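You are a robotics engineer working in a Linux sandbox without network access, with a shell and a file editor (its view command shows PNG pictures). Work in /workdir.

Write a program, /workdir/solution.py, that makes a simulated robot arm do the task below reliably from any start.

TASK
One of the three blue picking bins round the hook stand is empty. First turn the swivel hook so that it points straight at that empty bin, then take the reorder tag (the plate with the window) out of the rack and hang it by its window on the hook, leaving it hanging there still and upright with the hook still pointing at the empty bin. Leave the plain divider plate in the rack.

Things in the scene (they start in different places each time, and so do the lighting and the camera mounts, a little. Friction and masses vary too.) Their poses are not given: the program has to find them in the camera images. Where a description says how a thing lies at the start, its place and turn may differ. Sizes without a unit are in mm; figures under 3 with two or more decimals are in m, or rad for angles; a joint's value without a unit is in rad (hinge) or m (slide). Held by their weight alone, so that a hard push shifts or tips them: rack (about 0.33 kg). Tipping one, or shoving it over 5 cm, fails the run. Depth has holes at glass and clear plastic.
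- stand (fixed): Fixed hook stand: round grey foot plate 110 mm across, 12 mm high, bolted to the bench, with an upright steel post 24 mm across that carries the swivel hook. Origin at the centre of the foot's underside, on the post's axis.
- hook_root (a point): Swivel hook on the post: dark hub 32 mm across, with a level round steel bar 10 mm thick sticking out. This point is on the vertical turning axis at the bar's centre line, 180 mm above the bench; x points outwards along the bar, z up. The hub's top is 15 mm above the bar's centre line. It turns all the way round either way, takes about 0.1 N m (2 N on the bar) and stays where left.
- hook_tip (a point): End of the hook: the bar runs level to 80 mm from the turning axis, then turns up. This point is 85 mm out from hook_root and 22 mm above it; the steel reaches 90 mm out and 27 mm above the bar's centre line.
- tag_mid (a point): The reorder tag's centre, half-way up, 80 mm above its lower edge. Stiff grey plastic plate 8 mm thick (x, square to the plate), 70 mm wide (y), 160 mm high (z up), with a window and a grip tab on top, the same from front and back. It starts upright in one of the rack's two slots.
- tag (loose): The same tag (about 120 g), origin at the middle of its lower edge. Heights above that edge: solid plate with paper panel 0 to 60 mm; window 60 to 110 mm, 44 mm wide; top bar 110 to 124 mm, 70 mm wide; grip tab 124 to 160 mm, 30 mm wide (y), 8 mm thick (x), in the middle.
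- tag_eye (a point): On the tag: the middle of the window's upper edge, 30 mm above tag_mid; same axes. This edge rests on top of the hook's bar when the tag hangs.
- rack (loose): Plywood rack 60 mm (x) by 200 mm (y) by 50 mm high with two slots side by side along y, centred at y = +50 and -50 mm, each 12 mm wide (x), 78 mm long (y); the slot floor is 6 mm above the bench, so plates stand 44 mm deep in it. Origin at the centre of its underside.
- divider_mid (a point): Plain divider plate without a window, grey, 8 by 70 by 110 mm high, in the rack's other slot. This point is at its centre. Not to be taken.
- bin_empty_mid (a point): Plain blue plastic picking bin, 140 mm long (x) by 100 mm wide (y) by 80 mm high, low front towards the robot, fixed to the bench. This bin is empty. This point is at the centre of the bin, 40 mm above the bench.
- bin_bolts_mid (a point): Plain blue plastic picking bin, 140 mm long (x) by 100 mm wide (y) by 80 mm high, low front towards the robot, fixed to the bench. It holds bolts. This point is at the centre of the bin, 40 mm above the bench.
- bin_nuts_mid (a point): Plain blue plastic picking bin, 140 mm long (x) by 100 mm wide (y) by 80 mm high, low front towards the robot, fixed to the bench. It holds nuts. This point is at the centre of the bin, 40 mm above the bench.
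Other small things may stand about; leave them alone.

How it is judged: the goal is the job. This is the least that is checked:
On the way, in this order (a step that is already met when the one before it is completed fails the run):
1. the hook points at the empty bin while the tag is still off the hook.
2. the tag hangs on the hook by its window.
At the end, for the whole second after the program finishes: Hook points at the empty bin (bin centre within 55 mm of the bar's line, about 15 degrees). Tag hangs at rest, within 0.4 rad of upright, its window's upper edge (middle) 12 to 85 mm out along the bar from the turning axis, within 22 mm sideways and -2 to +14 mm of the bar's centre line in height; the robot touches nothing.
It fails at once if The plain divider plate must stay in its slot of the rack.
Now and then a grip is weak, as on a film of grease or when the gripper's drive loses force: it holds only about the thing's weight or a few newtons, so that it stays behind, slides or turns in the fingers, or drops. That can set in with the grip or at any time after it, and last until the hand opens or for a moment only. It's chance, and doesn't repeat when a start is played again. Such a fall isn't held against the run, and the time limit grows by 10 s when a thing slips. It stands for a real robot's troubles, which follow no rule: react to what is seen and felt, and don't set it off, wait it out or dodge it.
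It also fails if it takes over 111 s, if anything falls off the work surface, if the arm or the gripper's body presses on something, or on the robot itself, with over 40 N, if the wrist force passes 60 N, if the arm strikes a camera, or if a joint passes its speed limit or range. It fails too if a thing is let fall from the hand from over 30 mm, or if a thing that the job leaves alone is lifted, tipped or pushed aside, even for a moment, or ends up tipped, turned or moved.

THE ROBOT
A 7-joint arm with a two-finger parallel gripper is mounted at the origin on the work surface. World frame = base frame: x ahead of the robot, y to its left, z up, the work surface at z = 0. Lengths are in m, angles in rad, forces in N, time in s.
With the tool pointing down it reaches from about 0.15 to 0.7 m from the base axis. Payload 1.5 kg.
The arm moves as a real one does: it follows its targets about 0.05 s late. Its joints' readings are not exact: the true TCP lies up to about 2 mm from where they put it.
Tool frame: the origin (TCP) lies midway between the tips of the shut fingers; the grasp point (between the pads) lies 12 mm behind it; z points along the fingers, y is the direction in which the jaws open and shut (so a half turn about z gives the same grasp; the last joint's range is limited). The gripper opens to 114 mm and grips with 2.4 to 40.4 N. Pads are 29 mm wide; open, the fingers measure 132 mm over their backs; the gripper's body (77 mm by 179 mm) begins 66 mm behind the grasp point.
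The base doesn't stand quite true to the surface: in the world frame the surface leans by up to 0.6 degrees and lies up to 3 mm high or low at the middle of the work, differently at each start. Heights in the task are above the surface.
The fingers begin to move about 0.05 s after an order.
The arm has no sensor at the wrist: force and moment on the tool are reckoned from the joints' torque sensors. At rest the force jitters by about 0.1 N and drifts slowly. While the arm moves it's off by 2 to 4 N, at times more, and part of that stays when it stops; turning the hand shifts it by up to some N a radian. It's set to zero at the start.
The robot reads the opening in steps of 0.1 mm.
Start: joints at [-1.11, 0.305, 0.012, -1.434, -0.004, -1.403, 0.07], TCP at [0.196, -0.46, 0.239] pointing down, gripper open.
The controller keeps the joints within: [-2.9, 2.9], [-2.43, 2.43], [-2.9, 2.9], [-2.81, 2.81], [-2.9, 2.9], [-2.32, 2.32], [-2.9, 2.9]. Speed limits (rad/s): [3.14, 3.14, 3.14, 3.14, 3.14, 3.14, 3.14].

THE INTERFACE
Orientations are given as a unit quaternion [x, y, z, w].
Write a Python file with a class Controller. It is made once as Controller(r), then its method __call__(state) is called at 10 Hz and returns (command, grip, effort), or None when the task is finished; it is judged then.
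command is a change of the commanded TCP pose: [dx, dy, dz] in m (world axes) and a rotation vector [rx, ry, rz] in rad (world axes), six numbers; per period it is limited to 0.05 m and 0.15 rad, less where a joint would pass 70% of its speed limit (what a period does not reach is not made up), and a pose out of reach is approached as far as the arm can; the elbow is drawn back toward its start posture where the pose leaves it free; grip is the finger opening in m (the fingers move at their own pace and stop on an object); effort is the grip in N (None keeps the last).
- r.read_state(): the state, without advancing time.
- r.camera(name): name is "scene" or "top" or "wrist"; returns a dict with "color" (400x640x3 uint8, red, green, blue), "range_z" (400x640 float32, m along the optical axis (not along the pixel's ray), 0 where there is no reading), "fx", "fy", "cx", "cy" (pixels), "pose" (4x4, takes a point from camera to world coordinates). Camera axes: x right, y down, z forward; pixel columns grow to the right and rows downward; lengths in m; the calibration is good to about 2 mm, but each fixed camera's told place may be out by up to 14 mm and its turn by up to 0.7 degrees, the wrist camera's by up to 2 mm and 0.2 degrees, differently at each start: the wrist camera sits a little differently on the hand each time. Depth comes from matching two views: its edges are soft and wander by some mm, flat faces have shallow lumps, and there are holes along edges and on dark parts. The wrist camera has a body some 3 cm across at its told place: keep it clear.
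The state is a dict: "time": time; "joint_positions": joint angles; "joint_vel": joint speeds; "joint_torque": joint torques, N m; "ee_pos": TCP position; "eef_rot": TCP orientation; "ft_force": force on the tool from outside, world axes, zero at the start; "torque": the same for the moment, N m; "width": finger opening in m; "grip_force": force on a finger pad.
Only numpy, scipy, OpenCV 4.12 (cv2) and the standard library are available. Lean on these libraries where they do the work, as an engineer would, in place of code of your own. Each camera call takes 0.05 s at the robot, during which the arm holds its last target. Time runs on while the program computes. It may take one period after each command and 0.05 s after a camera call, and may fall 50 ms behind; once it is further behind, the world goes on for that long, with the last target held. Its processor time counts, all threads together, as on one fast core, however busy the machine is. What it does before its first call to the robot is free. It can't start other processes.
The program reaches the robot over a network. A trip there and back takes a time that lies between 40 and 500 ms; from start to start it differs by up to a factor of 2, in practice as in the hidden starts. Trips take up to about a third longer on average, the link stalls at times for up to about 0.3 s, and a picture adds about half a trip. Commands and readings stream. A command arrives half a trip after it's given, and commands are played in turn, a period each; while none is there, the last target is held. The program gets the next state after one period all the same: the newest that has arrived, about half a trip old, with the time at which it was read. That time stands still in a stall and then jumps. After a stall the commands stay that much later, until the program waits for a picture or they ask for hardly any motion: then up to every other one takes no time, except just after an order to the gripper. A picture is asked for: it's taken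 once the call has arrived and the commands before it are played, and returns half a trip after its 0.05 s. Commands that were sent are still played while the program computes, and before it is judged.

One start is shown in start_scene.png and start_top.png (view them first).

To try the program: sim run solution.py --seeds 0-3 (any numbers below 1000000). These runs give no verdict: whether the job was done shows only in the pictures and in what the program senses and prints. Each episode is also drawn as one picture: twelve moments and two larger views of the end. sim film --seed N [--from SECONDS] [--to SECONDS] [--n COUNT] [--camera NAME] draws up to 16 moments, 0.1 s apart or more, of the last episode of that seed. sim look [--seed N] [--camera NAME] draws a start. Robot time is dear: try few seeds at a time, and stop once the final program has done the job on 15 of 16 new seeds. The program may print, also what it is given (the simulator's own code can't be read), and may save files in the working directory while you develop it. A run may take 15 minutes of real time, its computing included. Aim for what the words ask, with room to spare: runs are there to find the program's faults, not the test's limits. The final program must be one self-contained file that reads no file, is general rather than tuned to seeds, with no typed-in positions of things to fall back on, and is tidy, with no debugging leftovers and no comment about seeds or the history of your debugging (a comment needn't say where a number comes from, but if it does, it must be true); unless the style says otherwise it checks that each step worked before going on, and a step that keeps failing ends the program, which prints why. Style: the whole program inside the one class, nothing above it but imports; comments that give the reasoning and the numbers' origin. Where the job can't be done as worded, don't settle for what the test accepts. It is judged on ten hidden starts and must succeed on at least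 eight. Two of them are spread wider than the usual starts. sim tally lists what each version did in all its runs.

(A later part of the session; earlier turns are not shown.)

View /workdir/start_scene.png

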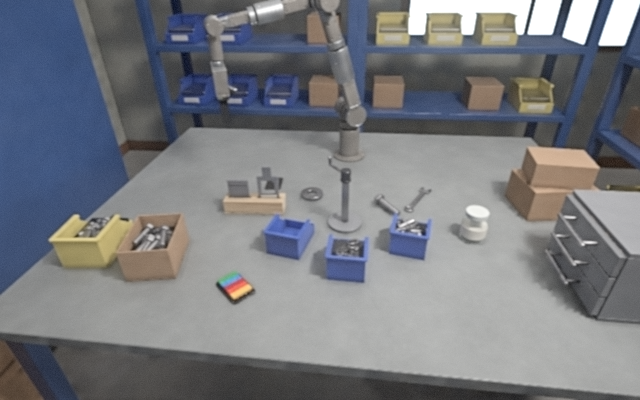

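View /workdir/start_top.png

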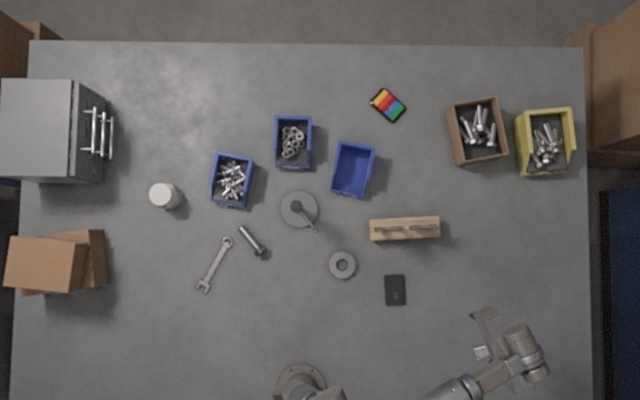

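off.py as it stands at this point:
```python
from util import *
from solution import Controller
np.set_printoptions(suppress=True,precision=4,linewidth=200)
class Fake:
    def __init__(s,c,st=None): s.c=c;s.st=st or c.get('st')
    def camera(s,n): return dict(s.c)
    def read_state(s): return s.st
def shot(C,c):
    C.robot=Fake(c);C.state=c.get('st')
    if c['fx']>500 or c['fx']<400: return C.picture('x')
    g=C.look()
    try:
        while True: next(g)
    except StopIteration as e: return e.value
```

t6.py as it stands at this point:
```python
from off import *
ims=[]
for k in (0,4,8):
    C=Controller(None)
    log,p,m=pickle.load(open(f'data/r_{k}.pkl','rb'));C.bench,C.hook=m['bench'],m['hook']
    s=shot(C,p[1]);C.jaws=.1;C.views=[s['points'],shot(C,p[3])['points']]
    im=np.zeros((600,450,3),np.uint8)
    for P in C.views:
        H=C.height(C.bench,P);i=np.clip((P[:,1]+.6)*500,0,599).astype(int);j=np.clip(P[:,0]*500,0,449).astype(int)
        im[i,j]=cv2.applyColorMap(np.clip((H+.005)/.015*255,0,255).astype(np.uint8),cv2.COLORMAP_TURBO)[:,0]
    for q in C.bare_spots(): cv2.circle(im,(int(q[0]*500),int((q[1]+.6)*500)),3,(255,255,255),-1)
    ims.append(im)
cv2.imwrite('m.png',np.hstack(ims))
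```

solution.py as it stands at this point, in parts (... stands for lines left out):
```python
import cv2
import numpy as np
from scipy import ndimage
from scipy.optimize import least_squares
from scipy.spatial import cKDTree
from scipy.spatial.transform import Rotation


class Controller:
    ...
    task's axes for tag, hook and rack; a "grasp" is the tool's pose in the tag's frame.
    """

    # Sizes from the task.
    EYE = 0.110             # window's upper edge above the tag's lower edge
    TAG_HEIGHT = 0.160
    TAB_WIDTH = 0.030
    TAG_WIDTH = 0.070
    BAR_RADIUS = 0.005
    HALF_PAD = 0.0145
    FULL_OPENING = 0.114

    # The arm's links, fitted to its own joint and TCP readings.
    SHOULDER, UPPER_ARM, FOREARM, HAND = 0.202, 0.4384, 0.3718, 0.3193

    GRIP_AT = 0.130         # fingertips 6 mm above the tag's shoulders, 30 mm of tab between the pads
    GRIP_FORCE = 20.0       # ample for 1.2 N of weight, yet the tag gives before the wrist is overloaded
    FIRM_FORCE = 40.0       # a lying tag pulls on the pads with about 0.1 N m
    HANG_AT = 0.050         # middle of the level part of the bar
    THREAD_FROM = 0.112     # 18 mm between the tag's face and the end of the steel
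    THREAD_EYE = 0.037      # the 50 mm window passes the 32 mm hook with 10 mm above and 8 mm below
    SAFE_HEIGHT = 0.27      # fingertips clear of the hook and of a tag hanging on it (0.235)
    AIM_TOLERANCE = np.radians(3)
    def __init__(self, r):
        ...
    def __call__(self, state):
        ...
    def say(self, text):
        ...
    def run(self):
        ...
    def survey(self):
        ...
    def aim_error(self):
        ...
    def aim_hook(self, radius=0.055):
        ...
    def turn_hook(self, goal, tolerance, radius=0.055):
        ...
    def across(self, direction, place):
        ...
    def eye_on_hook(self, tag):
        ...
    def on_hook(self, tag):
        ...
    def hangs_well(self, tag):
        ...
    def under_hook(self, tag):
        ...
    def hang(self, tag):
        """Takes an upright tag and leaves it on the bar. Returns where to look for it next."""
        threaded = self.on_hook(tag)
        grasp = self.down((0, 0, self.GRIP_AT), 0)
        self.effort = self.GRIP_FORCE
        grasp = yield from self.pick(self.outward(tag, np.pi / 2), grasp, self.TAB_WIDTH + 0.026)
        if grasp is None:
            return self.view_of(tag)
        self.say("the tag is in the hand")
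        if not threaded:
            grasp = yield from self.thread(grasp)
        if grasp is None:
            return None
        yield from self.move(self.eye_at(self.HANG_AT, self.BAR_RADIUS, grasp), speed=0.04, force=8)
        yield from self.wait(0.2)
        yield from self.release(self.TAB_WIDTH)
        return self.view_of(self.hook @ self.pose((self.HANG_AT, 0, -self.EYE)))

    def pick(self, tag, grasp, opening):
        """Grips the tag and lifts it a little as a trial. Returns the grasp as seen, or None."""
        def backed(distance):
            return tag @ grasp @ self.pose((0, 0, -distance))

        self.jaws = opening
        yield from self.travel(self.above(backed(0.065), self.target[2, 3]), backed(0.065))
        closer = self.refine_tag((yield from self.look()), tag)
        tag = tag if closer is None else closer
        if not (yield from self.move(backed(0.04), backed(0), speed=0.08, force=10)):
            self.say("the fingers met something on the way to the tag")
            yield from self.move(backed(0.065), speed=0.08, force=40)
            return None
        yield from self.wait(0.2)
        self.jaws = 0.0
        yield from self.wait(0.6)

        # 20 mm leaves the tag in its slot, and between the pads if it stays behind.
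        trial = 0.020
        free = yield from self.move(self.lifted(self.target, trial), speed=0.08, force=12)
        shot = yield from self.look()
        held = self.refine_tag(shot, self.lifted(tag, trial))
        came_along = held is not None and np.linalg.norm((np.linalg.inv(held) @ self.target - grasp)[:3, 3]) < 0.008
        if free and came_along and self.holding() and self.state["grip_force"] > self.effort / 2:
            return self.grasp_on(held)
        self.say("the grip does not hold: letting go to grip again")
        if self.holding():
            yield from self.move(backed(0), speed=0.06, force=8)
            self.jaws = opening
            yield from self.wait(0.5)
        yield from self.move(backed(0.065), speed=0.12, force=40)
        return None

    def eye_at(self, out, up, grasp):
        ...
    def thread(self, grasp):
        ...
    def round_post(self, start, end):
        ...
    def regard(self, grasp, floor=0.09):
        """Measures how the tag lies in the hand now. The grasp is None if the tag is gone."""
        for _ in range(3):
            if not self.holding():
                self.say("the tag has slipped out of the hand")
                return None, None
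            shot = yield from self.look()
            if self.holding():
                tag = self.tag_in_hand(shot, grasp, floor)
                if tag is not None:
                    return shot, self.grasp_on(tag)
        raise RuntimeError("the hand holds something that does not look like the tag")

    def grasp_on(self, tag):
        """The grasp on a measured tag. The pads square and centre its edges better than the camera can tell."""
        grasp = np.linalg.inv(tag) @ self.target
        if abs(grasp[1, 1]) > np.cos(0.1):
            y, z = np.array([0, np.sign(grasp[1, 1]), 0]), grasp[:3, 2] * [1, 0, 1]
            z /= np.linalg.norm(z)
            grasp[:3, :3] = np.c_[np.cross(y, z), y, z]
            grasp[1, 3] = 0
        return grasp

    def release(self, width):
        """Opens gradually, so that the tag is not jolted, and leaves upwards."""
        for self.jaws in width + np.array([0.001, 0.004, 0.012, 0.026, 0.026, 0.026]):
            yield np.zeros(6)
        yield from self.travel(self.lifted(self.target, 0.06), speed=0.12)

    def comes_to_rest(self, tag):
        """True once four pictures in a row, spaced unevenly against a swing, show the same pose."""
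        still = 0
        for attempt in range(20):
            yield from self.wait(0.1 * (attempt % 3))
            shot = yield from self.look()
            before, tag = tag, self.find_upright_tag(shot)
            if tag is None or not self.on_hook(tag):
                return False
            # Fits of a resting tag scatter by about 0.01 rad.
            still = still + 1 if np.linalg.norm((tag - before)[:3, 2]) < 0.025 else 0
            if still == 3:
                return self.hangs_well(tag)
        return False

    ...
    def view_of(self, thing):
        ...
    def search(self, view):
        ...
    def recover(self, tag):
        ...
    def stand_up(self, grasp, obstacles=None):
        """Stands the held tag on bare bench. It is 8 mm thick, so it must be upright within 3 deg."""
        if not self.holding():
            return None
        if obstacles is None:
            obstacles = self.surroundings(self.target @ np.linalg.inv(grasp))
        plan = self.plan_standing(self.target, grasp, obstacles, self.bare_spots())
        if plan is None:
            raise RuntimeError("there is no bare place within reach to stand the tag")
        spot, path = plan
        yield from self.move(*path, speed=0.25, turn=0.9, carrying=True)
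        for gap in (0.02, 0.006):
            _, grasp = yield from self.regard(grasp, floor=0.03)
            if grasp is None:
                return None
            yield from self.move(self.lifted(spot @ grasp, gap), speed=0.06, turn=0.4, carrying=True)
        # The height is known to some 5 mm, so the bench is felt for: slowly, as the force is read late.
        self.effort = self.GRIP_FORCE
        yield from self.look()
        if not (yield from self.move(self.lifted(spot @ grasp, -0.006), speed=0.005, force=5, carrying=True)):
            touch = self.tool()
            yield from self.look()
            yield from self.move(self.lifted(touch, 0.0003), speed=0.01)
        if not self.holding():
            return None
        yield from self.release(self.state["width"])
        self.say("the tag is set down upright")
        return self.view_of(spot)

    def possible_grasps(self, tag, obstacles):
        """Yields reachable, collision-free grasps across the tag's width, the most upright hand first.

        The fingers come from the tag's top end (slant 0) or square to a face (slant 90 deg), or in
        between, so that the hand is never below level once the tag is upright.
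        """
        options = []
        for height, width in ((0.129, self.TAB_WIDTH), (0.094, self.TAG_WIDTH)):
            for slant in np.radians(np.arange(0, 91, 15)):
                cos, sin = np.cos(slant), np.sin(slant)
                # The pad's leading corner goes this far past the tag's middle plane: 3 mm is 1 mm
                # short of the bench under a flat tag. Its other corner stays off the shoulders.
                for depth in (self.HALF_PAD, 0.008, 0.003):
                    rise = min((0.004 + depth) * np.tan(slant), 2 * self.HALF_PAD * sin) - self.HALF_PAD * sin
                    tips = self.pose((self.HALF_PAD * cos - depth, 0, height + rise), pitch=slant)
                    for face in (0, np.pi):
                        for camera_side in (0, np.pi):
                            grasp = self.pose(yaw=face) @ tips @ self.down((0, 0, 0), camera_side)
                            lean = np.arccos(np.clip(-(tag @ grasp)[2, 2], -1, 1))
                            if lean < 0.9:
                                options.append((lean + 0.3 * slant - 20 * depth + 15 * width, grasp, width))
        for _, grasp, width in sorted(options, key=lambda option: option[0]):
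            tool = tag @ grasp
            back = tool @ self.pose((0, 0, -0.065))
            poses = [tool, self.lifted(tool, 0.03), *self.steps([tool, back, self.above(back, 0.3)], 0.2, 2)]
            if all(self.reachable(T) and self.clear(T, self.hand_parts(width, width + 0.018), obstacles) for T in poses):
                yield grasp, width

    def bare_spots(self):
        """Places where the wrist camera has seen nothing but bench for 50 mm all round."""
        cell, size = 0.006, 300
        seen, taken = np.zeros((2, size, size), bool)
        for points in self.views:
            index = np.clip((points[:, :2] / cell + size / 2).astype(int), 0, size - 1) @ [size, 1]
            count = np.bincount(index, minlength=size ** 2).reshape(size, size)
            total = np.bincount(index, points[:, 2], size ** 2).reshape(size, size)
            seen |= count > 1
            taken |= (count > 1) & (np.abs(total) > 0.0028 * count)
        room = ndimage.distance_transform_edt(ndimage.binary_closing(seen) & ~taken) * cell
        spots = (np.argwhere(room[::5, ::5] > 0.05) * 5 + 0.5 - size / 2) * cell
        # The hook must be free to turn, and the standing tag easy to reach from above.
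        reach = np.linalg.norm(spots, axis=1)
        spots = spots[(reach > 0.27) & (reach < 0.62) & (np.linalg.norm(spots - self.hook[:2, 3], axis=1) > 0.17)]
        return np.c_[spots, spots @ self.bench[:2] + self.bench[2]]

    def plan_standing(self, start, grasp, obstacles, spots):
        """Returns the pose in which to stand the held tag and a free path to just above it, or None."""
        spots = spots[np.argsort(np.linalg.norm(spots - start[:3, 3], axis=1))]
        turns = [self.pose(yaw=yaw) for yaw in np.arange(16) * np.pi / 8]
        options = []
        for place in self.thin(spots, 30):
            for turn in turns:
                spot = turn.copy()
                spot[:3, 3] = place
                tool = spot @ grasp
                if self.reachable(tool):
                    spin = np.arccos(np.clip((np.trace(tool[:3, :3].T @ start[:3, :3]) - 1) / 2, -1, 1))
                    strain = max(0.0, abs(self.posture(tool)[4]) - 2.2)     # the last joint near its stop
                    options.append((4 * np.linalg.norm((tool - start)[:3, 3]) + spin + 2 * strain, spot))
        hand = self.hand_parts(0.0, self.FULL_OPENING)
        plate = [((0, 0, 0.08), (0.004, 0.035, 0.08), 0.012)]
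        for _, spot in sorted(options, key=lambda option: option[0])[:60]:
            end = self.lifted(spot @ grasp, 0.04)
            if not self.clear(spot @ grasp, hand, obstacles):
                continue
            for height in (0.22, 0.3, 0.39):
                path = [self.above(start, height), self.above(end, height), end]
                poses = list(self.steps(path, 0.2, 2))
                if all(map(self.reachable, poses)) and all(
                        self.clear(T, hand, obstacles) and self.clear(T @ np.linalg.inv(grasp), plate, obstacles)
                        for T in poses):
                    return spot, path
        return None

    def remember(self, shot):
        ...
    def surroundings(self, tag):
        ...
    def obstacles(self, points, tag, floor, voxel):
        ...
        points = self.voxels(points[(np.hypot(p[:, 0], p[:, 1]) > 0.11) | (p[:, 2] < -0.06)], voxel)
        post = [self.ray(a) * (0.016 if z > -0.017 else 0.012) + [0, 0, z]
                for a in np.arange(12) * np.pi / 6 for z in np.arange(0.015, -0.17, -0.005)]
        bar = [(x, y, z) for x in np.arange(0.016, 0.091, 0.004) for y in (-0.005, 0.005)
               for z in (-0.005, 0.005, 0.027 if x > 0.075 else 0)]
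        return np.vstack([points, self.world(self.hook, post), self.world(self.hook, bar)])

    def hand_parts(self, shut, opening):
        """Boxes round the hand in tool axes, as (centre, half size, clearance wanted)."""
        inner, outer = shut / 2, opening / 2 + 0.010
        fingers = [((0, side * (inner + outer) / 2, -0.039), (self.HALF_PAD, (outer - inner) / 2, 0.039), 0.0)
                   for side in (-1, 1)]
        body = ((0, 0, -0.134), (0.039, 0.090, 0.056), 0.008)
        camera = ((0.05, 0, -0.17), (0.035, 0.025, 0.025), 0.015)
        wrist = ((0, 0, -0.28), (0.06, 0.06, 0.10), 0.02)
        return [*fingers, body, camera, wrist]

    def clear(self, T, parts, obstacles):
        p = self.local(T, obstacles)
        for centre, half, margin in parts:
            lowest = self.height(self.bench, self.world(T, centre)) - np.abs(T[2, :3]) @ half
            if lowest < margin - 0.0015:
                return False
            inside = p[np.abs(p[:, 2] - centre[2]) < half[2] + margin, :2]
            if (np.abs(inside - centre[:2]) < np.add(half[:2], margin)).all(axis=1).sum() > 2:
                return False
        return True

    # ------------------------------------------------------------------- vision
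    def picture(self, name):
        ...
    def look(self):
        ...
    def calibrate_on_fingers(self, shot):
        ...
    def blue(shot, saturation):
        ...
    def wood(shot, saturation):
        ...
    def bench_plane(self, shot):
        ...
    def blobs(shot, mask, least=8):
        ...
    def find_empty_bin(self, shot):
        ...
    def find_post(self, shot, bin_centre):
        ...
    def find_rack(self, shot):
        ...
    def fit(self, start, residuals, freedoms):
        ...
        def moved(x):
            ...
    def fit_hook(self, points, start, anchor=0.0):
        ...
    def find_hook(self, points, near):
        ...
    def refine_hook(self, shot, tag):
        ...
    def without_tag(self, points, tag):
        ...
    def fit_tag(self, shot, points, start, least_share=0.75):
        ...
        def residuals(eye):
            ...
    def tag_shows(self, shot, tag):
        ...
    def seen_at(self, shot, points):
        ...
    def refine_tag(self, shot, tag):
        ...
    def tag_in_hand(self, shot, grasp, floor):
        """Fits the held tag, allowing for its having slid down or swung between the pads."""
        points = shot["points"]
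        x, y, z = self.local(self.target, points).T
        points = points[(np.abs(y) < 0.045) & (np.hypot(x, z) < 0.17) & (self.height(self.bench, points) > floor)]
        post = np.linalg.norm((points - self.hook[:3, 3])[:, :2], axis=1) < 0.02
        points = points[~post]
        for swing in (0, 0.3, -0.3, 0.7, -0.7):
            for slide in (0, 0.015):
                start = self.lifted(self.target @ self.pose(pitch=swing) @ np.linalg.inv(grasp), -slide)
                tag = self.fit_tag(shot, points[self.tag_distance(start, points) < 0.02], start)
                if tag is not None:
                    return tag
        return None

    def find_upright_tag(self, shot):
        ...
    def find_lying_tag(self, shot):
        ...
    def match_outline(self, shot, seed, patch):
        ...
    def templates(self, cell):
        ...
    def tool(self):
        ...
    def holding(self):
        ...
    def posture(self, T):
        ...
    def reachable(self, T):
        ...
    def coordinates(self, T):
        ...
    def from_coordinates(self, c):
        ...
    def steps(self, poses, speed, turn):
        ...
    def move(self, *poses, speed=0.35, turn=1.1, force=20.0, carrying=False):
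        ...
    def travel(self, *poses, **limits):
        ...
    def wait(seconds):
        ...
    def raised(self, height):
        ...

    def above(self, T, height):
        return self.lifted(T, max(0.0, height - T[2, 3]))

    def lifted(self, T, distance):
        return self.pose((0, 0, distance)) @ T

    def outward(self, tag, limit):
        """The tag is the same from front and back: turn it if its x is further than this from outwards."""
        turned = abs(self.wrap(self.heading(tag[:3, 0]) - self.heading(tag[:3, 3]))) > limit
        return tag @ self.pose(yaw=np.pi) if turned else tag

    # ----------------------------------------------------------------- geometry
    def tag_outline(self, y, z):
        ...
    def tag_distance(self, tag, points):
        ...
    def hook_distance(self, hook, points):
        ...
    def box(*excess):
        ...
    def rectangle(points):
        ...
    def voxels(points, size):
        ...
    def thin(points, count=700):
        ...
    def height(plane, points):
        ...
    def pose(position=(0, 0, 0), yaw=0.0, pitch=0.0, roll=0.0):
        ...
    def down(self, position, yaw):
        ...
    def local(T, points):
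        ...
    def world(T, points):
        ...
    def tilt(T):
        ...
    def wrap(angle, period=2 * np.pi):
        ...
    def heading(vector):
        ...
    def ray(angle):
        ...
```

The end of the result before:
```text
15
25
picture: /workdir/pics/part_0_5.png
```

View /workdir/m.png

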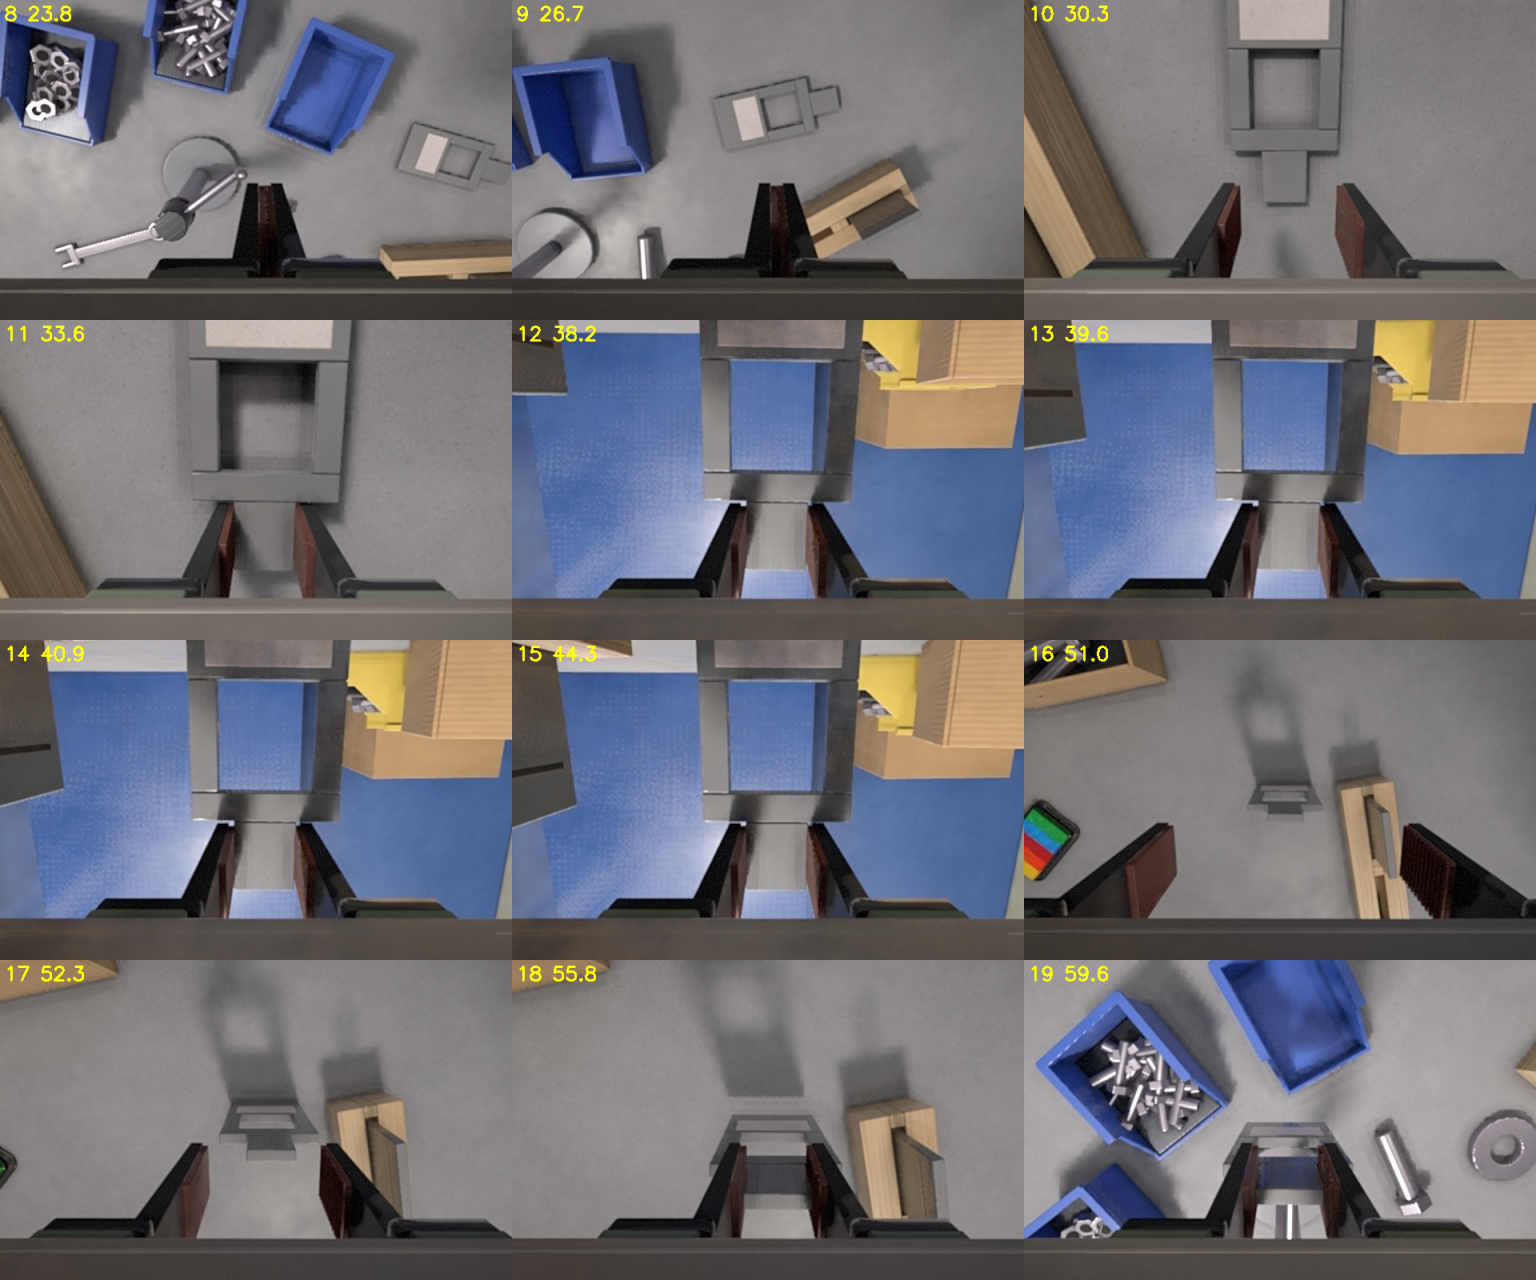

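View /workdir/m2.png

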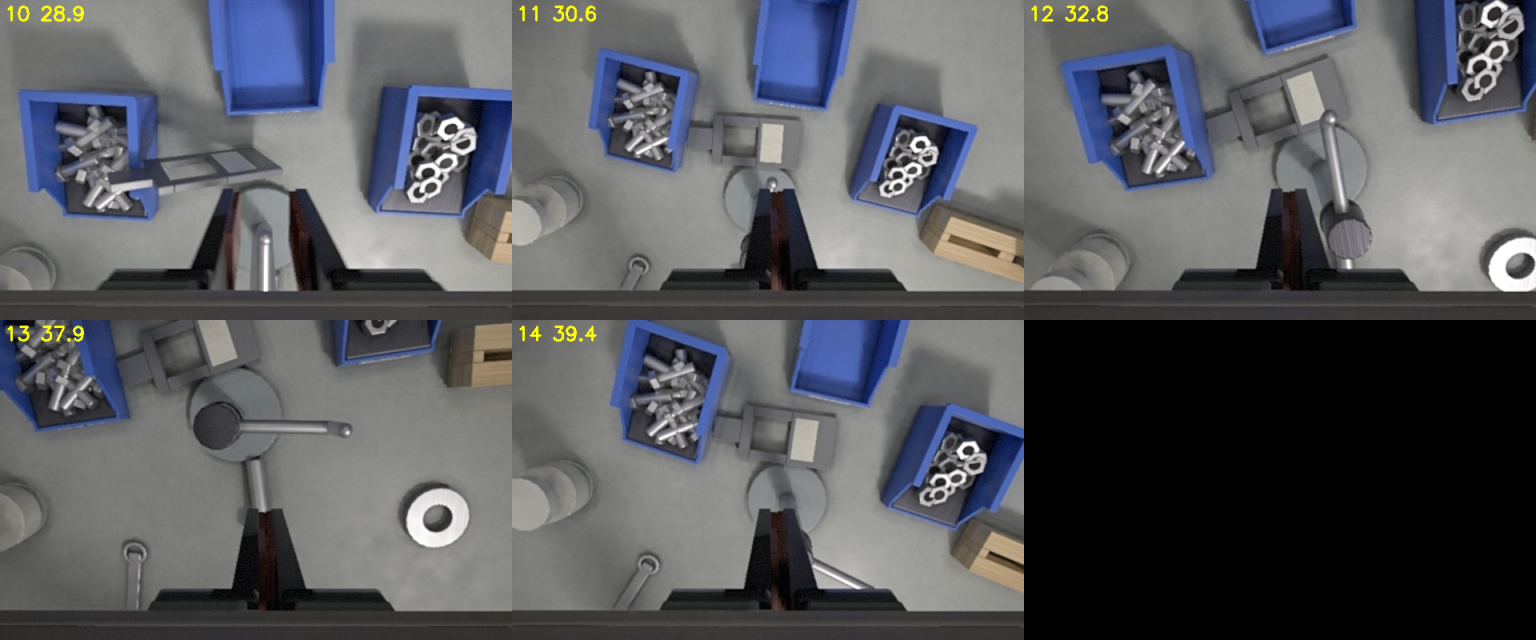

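```bash
cd /workdir; cat > t7.py <<'E'
from off import *
C=Controller(None)
log,p,m=pickle.load(open(f'data/r_10.pkl','rb'))
ims=[]
for i in (8,10,16):
    c=p[i];P,ok=cloud(c);C.state=c['st'];z=c['range_z'];k=np.ones((3,3),np.uint8)
    ok&=cv2.dilate(z,k)-cv2.erode(np.where(ok,z,9).astype(np.float32),k)<.004
    L=C.local(C.tool(),P[ok]);L=L[L[:,2]<.005]
    im=np.zeros((400,450,3),np.uint8)
    for g in range(0,13):cv2.line(im,(0,380-g*30),(450,380-g*30),(60,60,60))
    for g in range(-5,10):cv2.line(im,(g*30+20,0),(g*30+20,400),(60,60,60))
    im[np.clip(380+L[:,2]*3000,0,399).astype(int),np.clip(20+abs(L[:,1])*3000,0,449).astype(int)]=255
    im[np.clip(380+L[:,2]*3000,0,399).astype(int),np.clip(350+L[:,0]*3000,0,449).astype(int)]=(0,255,255)
    ims.append(im)
cv2.imwrite('m.png',np.hstack(ims))
for st,T,j in log:
    if 40.5<st['time']<46: print(round(st['time'],2),T[2,3].round(4),st['ee_pos'][2].round(4),st['ft_force'].round(1),round(st['width'],4),round(st['grip_force'],1),st['joint_positions'].round(2))
E
python3 t7.py; sim film --seed 5 --from 31 --to 45 --n 4 --camera top
```

View /workdir/m.png

```text
40.99 0.1463 0.1467 [ 1.   0.4 -1.1] 0.0299 19.9 [ 0.29  1.01 -0.44 -1.81 -1.39 -1.25 -0.41]
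41.09 0.146 0.1467 [ 1.1  0.5 -0.8] 0.0299 19.9 [ 0.29  1.01 -0.44 -1.81 -1.39 -1.25 -0.41]
41.18 0.1455 0.1467 [ 1.6  0.5 -0.8] 0.0299 19.9 [ 0.29  1.01 -0.44 -1.81 -1.39 -1.25 -0.41]
41.29 0.145 0.1465 [ 1.9  1.1 -1.2] 0.0299 19.9 [ 0.29  1.01 -0.44 -1.81 -1.39 -1.25 -0.41]
41.38 0.1445 0.1464 [ 1.7  0.9 -1. ] 0.0299 19.9 [ 0.29  1.01 -0.44 -1.81 -1.39 -1.25 -0.41]
41.49 0.144 0.1461 [ 1.4  1.  -0.9] 0.0299 19.9 [ 0.29  1.01 -0.43 -1.81 -1.39 -1.25 -0.41]
41.58 0.1435 0.1459 [ 1.8  1.3 -1.8] 0.0299 19.9 [ 0.29  1.01 -0.43 -1.81 -1.39 -1.25 -0.41]
41.68 0.143 0.1457 [ 2.1  1.1 -2.2] 0.0299 19.9 [ 0.29  1.01 -0.43 -1.81 -1.39 -1.25 -0.4 ]
41.74 0.1425 0.1456 [ 1.7  1.1 -1.3] 0.0299 19.9 [ 0.29  1.01 -0.43 -1.81 -1.39 -1.25 -0.4 ]
41.88 0.142 0.1445 [ 1.   1.  -1.8] 0.0299 19.9 [ 0.28  1.01 -0.43 -1.81 -1.39 -1.25 -0.4 ]
41.99 0.1415 0.1438 [ 1.2  1.2 -1. ] 0.0299 19.9 [ 0.28  1.01 -0.43 -1.81 -1.39 -1.25 -0.4 ]
42.05 0.141 0.1434 [ 1.4  1.4 -2. ] 0.0299 19.9 [ 0.28  1.01 -0.43 -1.81 -1.39 -1.25 -0.4 ]
42.18 0.1405 0.1427 [ 0.2  0.5 -2.1] 0.0299 19.9 [ 0.28  1.01 -0.43 -1.81 -1.39 -1.25 -0.4 ]
42.28 0.14 0.1421 [ 0.7  0.6 -2.6] 0.0299 19.9 [ 0.28  1.01 -0.43 -1.81 -1.39 -1.25 -0.4 ]
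42.39 0.1395 0.1416 [ 0.3  0.1 -1.9] 0.0299 19.9 [ 0.28  1.01 -0.43 -1.81 -1.39 -1.25 -0.4 ]
42.47 0.139 0.1412 [ 0.5  0.3 -2.7] 0.0299 19.9 [ 0.28  1.02 -0.43 -1.81 -1.39 -1.25 -0.4 ]
42.56 0.1385 0.1407 [ 0.2  0.4 -2.2] 0.0299 19.9 [ 0.28  1.02 -0.43 -1.81 -1.39 -1.25 -0.4 ]
42.68 0.138 0.1401 [-0.6  0.8 -1.2] 0.0299 19.9 [ 0.28  1.02 -0.43 -1.81 -1.39 -1.25 -0.4 ]
42.79 0.1375 0.1395 [ 0.   0.8 -1.5] 0.0299 19.9 [ 0.28  1.02 -0.42 -1.81 -1.39 -1.25 -0.39]
42.89 0.137 0.1394 [ 0.3  0.7 -2.3] 0.0299 19.9 [ 0.28  1.02 -0.42 -1.81 -1.4  -1.26 -0.39]
42.99 0.1365 0.1394 [ 1.   0.9 -1.9] 0.0299 19.9 [ 0.28  1.02 -0.42 -1.81 -1.4  -1.26 -0.39]
43.09 0.136 0.1394 [ 0.7  0.9 -0.9] 0.0299 19.9 [ 0.28  1.02 -0.42 -1.81 -1.4  -1.26 -0.39]
43.18 0.1355 0.1394 [ 0.6  1.2 -0.6] 0.0299 19.9 [ 0.28  1.02 -0.42 -1.81 -1.4  -1.26 -0.39]
43.27 0.135 0.1393 [1.  0.8 0.9] 0.0299 19.9 [ 0.28  1.02 -0.42 -1.81 -1.4  -1.26 -0.39]
43.38 0.1346 0.1393 [1.1 1.1 1.5] 0.0299 19.9 [ 0.28  1.02 -0.42 -1.81 -1.4  -1.26 -0.39]
43.49 0.1344 0.1391 [1.3 0.5 3.6] 0.0298 19.9 [ 0.28  1.02 -0.42 -1.81 -1.4  -1.26 -0.39]
43.58 0.1344 0.139 [0.6 2.6 3.9] 0.0298 19.9 [ 0.28  1.02 -0.42 -1.81 -1.4  -1.26 -0.39]
43.67 0.1344 0.1389 [0.4 1.8 4.1] 0.0298 20.0 [ 0.28  1.02 -0.42 -1.81 -1.4  -1.26 -0.39]
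43.78 0.1344 0.1389 [-0.   1.8  4.9] 0.0298 20.0 [ 0.28  1.02 -0.42 -1.81 -1.4  -1.26 -0.39]
43.88 0.139 0.1389 [-0.2  1.5  5. ] 0.0298 20.0 [ 0.28  1.02 -0.42 -1.81 -1.4  -1.26 -0.39]
44.38 0.1391 0.1389 [0.1 1.1 5. ] 0.0298 20.0 [ 0.28  1.02 -0.42 -1.81 -1.4  -1.26 -0.39]
44.48 0.1392 0.1389 [0.  1.1 5.1] 0.0298 20.0 [ 0.28  1.02 -0.42 -1.81 -1.4  -1.26 -0.39]
44.58 0.1393 0.1389 [0.  1.1 5.1] 0.0298 20.0 [ 0.28  1.02 -0.42 -1.81 -1.4  -1.26 -0.39]
44.68 0.1393 0.1389 [0.1 1.1 4.8] 0.0298 20.0 [ 0.28  1.02 -0.42 -1.81 -1.4  -1.26 -0.39]
44.77 0.1393 0.1389 [0.5 0.9 4.7] 0.0298 20.0 [ 0.28  1.02 -0.42 -1.81 -1.4  -1.27 -0.39]
44.88 0.1393 0.1389 [0.3 1.  4.7] 0.0298 20.0 [ 0.28  1.02 -0.42 -1.81 -1.4  -1.27 -0.39]
44.97 0.1393 0.1389 [0.2 1.1 4.6] 0.0298 20.0 [ 0.28  1.02 -0.42 -1.81 -1.4  -1.27 -0.39]
45.08 0.1393 0.1366 [1.4 1.4 3. ] 0.0306 1.9 [ 0.28  1.02 -0.42 -1.81 -1.4  -1.26 -0.39]
45.18 0.1393 0.1365 [1.1 1.7 5.8] 0.0331 2.9 [ 0.27  1.03 -0.42 -1.81 -1.4  -1.26 -0.39]
45.27 0.1418 0.1366 [1.5 1.7 3.8] 0.0381 2.9 [ 0.27  1.02 -0.42 -1.81 -1.4  -1.26 -0.39]
45.33 0.1468 0.1365 [0.6 1.  3.3] 0.0427 2.8 [ 0.27  1.02 -0.42 -1.81 -1.4  -1.26 -0.38]
45.46 0.1543 0.1365 [0.5 0.8 3.4] 0.0539 2.7 [ 0.27  1.02 -0.42 -1.81 -1.4  -1.26 -0.38]
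45.58 0.1643 0.1365 [1.5 0.3 3.6] 0.0556 2.6 [ 0.27  1.02 -0.42 -1.81 -1.4  -1.26 -0.38]
45.67 0.1743 0.1365 [1.1 0.5 2.9] 0.0557 2.3 [ 0.27  1.02 -0.42 -1.81 -1.4  -1.26 -0.39]
45.77 0.1843 0.1366 [ 2.6 -0.3 -1.2] 0.0558 0.2 [ 0.27  1.02 -0.42 -1.81 -1.39 -1.25 -0.39]
45.84 0.1918 0.1401 [ 1.1  1.4 -0.7] 0.0558 0.0 [ 0.28  1.01 -0.42 -1.81 -1.39 -1.25 -0.4 ]
45.94 0.1968 0.1493 [ 0.8  1.3 -1.2] 0.0558 0.0 [ 0.28  0.99 -0.42 -1.81 -1.4  -1.25 -0.42]
picture: /workdir/pics/part_1_5.png
```

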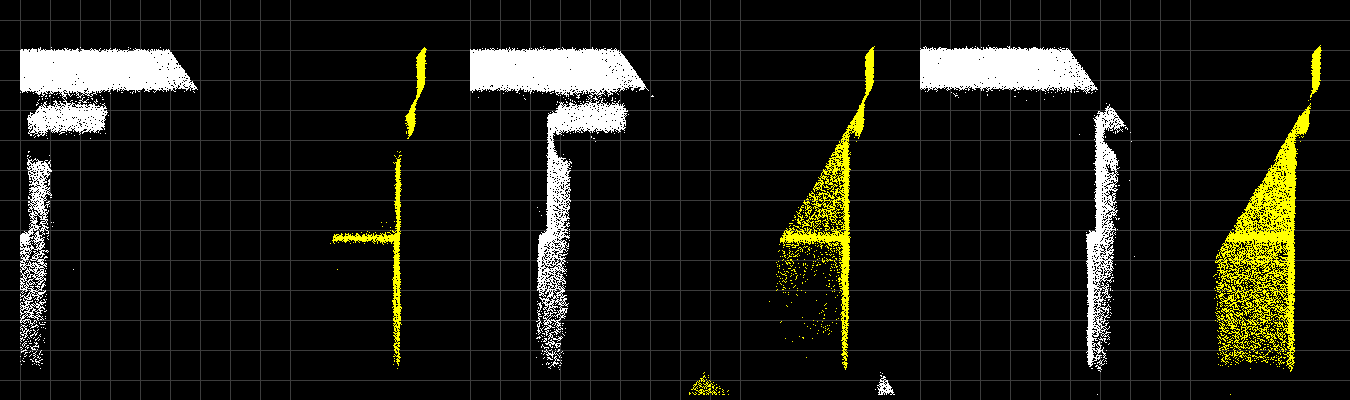

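```bash
cd /workdir; python3 - <<'E'
s=open('solution.py').read()
def rep(a,b,n=1):
    global s
    assert s.count(a)==n,a
    s=s.replace(a,b)
def between(a,b,new):
    global s
    i=s.index(a);j=s.index(b,i);s=s[:i]+new+s[j:]
rep('''    TAG_WIDTH = 0.070
''','''    TAG_WIDTH = 0.070
    RAIL_WIDTH = 0.013      # the strips beside the window,
    RAIL_AT = 0.0285        # and their middles
''')
between('''        # The height is known to some 5 mm''','''        if not self.holding():
            return None
        yield from self.release''','''        # The height is known to some 5 mm. The arm is soft (about 1.5 N per mm, as measured), so it
        # is sent too low: by as much as it stays short, it presses, and that is taken back.
        self.effort = self.GRIP_FORCE
        for gap in (-0.005, -0.009, -0.013):
            yield from self.move(self.lifted(spot @ grasp, gap), speed=0.015, force=8, carrying=True)
            sent = self.target[2, 3]
            yield from self.look()
            if self.target[2, 3] - sent > 0.0015:
                yield from self.move(self.lifted(self.target, self.target[2, 3] - sent), speed=0.015)
                yield from self.wait(0.3)
                break
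''')
rep('''        for gap in (0.02, 0.006):
''','''        for gap in (0.02, 0.008):
''')
rep('''        yield from self.release(self.state["width"])
''','''        yield from self.release()
''')
rep('''        yield from self.release(self.TAB_WIDTH)
''','''        yield from self.release()
''')
between('''    def release(self, width):''','''    def comes_to_rest''','''    def release(self):
        """Opens gradually, so that the tag is not jolted, and backs off along the fingers."""
        width = self.state["width"] if self.holding() else self.TAB_WIDTH
        for gap in (0.001, 0.004, 0.012, 0.026, 0.026, 0.026):
            self.jaws = width + gap
            yield np.zeros(6)
        yield from self.travel(self.backed(self.target, 0.06), speed=0.12)

''')
rep('''        def backed(distance):
            return tag @ grasp @ self.pose((0, 0, -distance))
''','''        def backed(distance):
            return self.backed(tag @ grasp, distance)
''')
rep('''    def outward(self''','''    def backed(self, tool, distance):
        return tool @ self.pose((0, 0, -distance))

    def outward(self''')
rep('''            grasp[1, 3] = 0
''','''            grasp[1, 3] = self.RAIL_AT * np.round(grasp[1, 3] / self.RAIL_AT)
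''')
rep("points[(np.abs(y) < 0.045) & (np.hypot(x, z) < 0.17)","points[(np.abs(y) < 0.075) & (np.hypot(x, z) < 0.17)")
between('''    def possible_grasps''','''    def bare_spots''','''    def edge_grasps(self):
        """Yields (cost, grasp, width) for grasps across the tab, the whole plate or one of its rails.

        The fingers come from the tag's top end (slant 0), square to a face (slant 90 deg) or in
        between, so that the hand is never below level once the tag is upright.
        """
        holds = [(0.0, 0, 0.129, self.TAB_WIDTH), (0.4, 0, 0.094, self.TAG_WIDTH), (0.6, 0, 0.075, self.TAG_WIDTH),
                 (0.7, self.RAIL_AT, 0.076, self.RAIL_WIDTH), (0.7, -self.RAIL_AT, 0.076, self.RAIL_WIDTH)]
        # The pad's leading corner goes a depth past the tag's middle plane: 3 mm is 1 mm short of
        # the bench under a flat tag. The pad's hold on the edge begins at the given height.
        depths, slants = (self.HALF_PAD, 0.008, 0.003), np.radians(np.arange(0, 91, 15))
        for (cost, side, height, width), depth, slant in product(holds, depths, slants):
            if side and (depth > 0.01 or slant < 1.0):      # the finger would not fit the window
                continue
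            half = self.HALF_PAD * np.sin(slant)
            rise = min((0.004 + depth) * np.tan(slant), 2 * half) - half
            tips = self.pose((self.HALF_PAD * np.cos(slant) - depth, side, height + rise), pitch=slant)
            for face, camera_side in product((0, np.pi), repeat=2):
                yield cost + 0.3 * slant - 20 * depth, self.pose(yaw=face) @ tips @ self.down((0, 0, 0), camera_side), width

    def possible_grasps(self, tag, obstacles):
        """Yields the grasps that the hand can get to freely, those with the most upright hand first."""
        options = [(cost + np.pi - self.tilt(tag @ grasp), grasp, width) for cost, grasp, width in self.edge_grasps()]
        for _, grasp, width in sorted(options, key=lambda option: option[0]):
            tool, hand = tag @ grasp, self.hand_parts(width, width + 0.018)
            if self.tilt(tool) < np.pi - 1.0 or not self.reachable(tool) or not self.clear(tool, hand, obstacles):
                continue
            back = self.backed(tool, 0.065)
            poses = [self.lifted(tool, 0.03), *self.steps([tool, back, self.above(back, self.SAFE_HEIGHT)], 0.2, 2)]
            if all(self.reachable(T) and self.clear(T, hand, obstacles) for T in poses):
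                yield grasp, width

''')
rep('''import cv2
''','''from itertools import product

import cv2
''')
rep('''            if not self.clear(spot @ grasp, hand, obstacles):
                continue
''','''            if not all(self.reachable(T) and self.clear(T, hand, obstacles)
                       for T in (spot @ grasp, self.backed(spot @ grasp, 0.06))):
                continue
''')
between('''    def hand_parts''','''    def clear(''','''    def hand_parts(self, shut, opening):
        """Boxes round the hand in tool axes, as (centre, half size, clearance wanted).

        Fingers, their carriages and the body's lower end are as the wrist camera's depth shows
        them; further up, out of its sight, the task's sizes and a guess for the wrist are used.
        """
        inner, outer = shut / 2, opening / 2 + 0.010
        fingers = [((0, side * (inner + outer) / 2, -0.04), (self.HALF_PAD, (outer - inner) / 2, 0.04), 0.0)
                   for side in (-1, 1)]
        carriages = ((0, 0, -0.089), (0.021, outer + 0.02, 0.008), 0.003)
        body = ((0, 0, -0.145), (0.024, 0.090, 0.050), 0.005)
        flange = ((0, 0, -0.155), (0.039, 0.039, 0.045), 0.005)
        camera = ((0.05, 0, -0.17), (0.035, 0.025, 0.025), 0.015)
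        wrist = ((0, 0, -0.29), (0.055, 0.055, 0.09), 0.015)
        return [*fingers, carriages, body, flange, camera, wrist]

''')
open('solution.py','w').write(s)
E
cat > t8.py <<'E'
from off import *
import time,sys
def setup(k,idx):
    C=Controller(None)
    log,p,m=pickle.load(open(f'data/r_{k}.pkl','rb'));C.bench,C.hook=m['bench'],m['hook']
    top=shot(C,p[0]);height=C.height(C.bench_plane(top),top['xyz']);tall=top["valid"] & (height > 0.03) & (height < 0.25)
    s=shot(C,p[1]);C.tall_things=np.c_[top["xyz"][tall][:, :2], height[tall]]+C.find_empty_bin(s)-C.find_empty_bin(top)
    C.jaws=.1
    for i in idx: s=shot(C,p[i]);C.remember(s)
    return C,s,p
def plan(C,s,tag):
    t=time.process_time();spots=C.bare_spots()
    near=C.obstacles(s['points'],tag,.005,.003);ev=C.surroundings(tag);pl=None;n=0
    for g,w in C.possible_grasps(tag,near):
        n+=1;pl=C.plan_standing(C.lifted(tag@g,.05),g,ev,spots)
        if pl: break
    print(len(spots),n,round(time.process_time()-t,2),None if not pl else (w,g[:3,3],g[:3,2],pl[0][:2,3],pl[1][0][2,3],np.array(C.posture(pl[0]@g)).round(2),round((pl[0]@g)[2,0])))
    return pl
if __name__=='__main__':
    C,s,p=setup(int(sys.argv[1]),eval(sys.argv[2]));tag=C.find_lying_tag(s);print(tag);plan(C,s,tag)
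E
OMP_NUM_THREADS=1 python3 t8.py 11 2,7,11,14
```

```text
[[ 0.1744  0.9811 -0.0841  0.5988]
 [ 0.0268  0.0806  0.9964  0.0651]
 [ 0.9843 -0.176  -0.0122  0.0061]
 [ 0.      0.      0.      1.    ]]
35 1 0.33 (0.013, array([-0.0042, -0.0285,  0.09  ]), array([-0.9659, -0.    , -0.2588]), array([0.483, 0.273]), np.float64(0.3), array([ 0.01, -0.65,  1.93,  1.25,  0.14]), -1)
```

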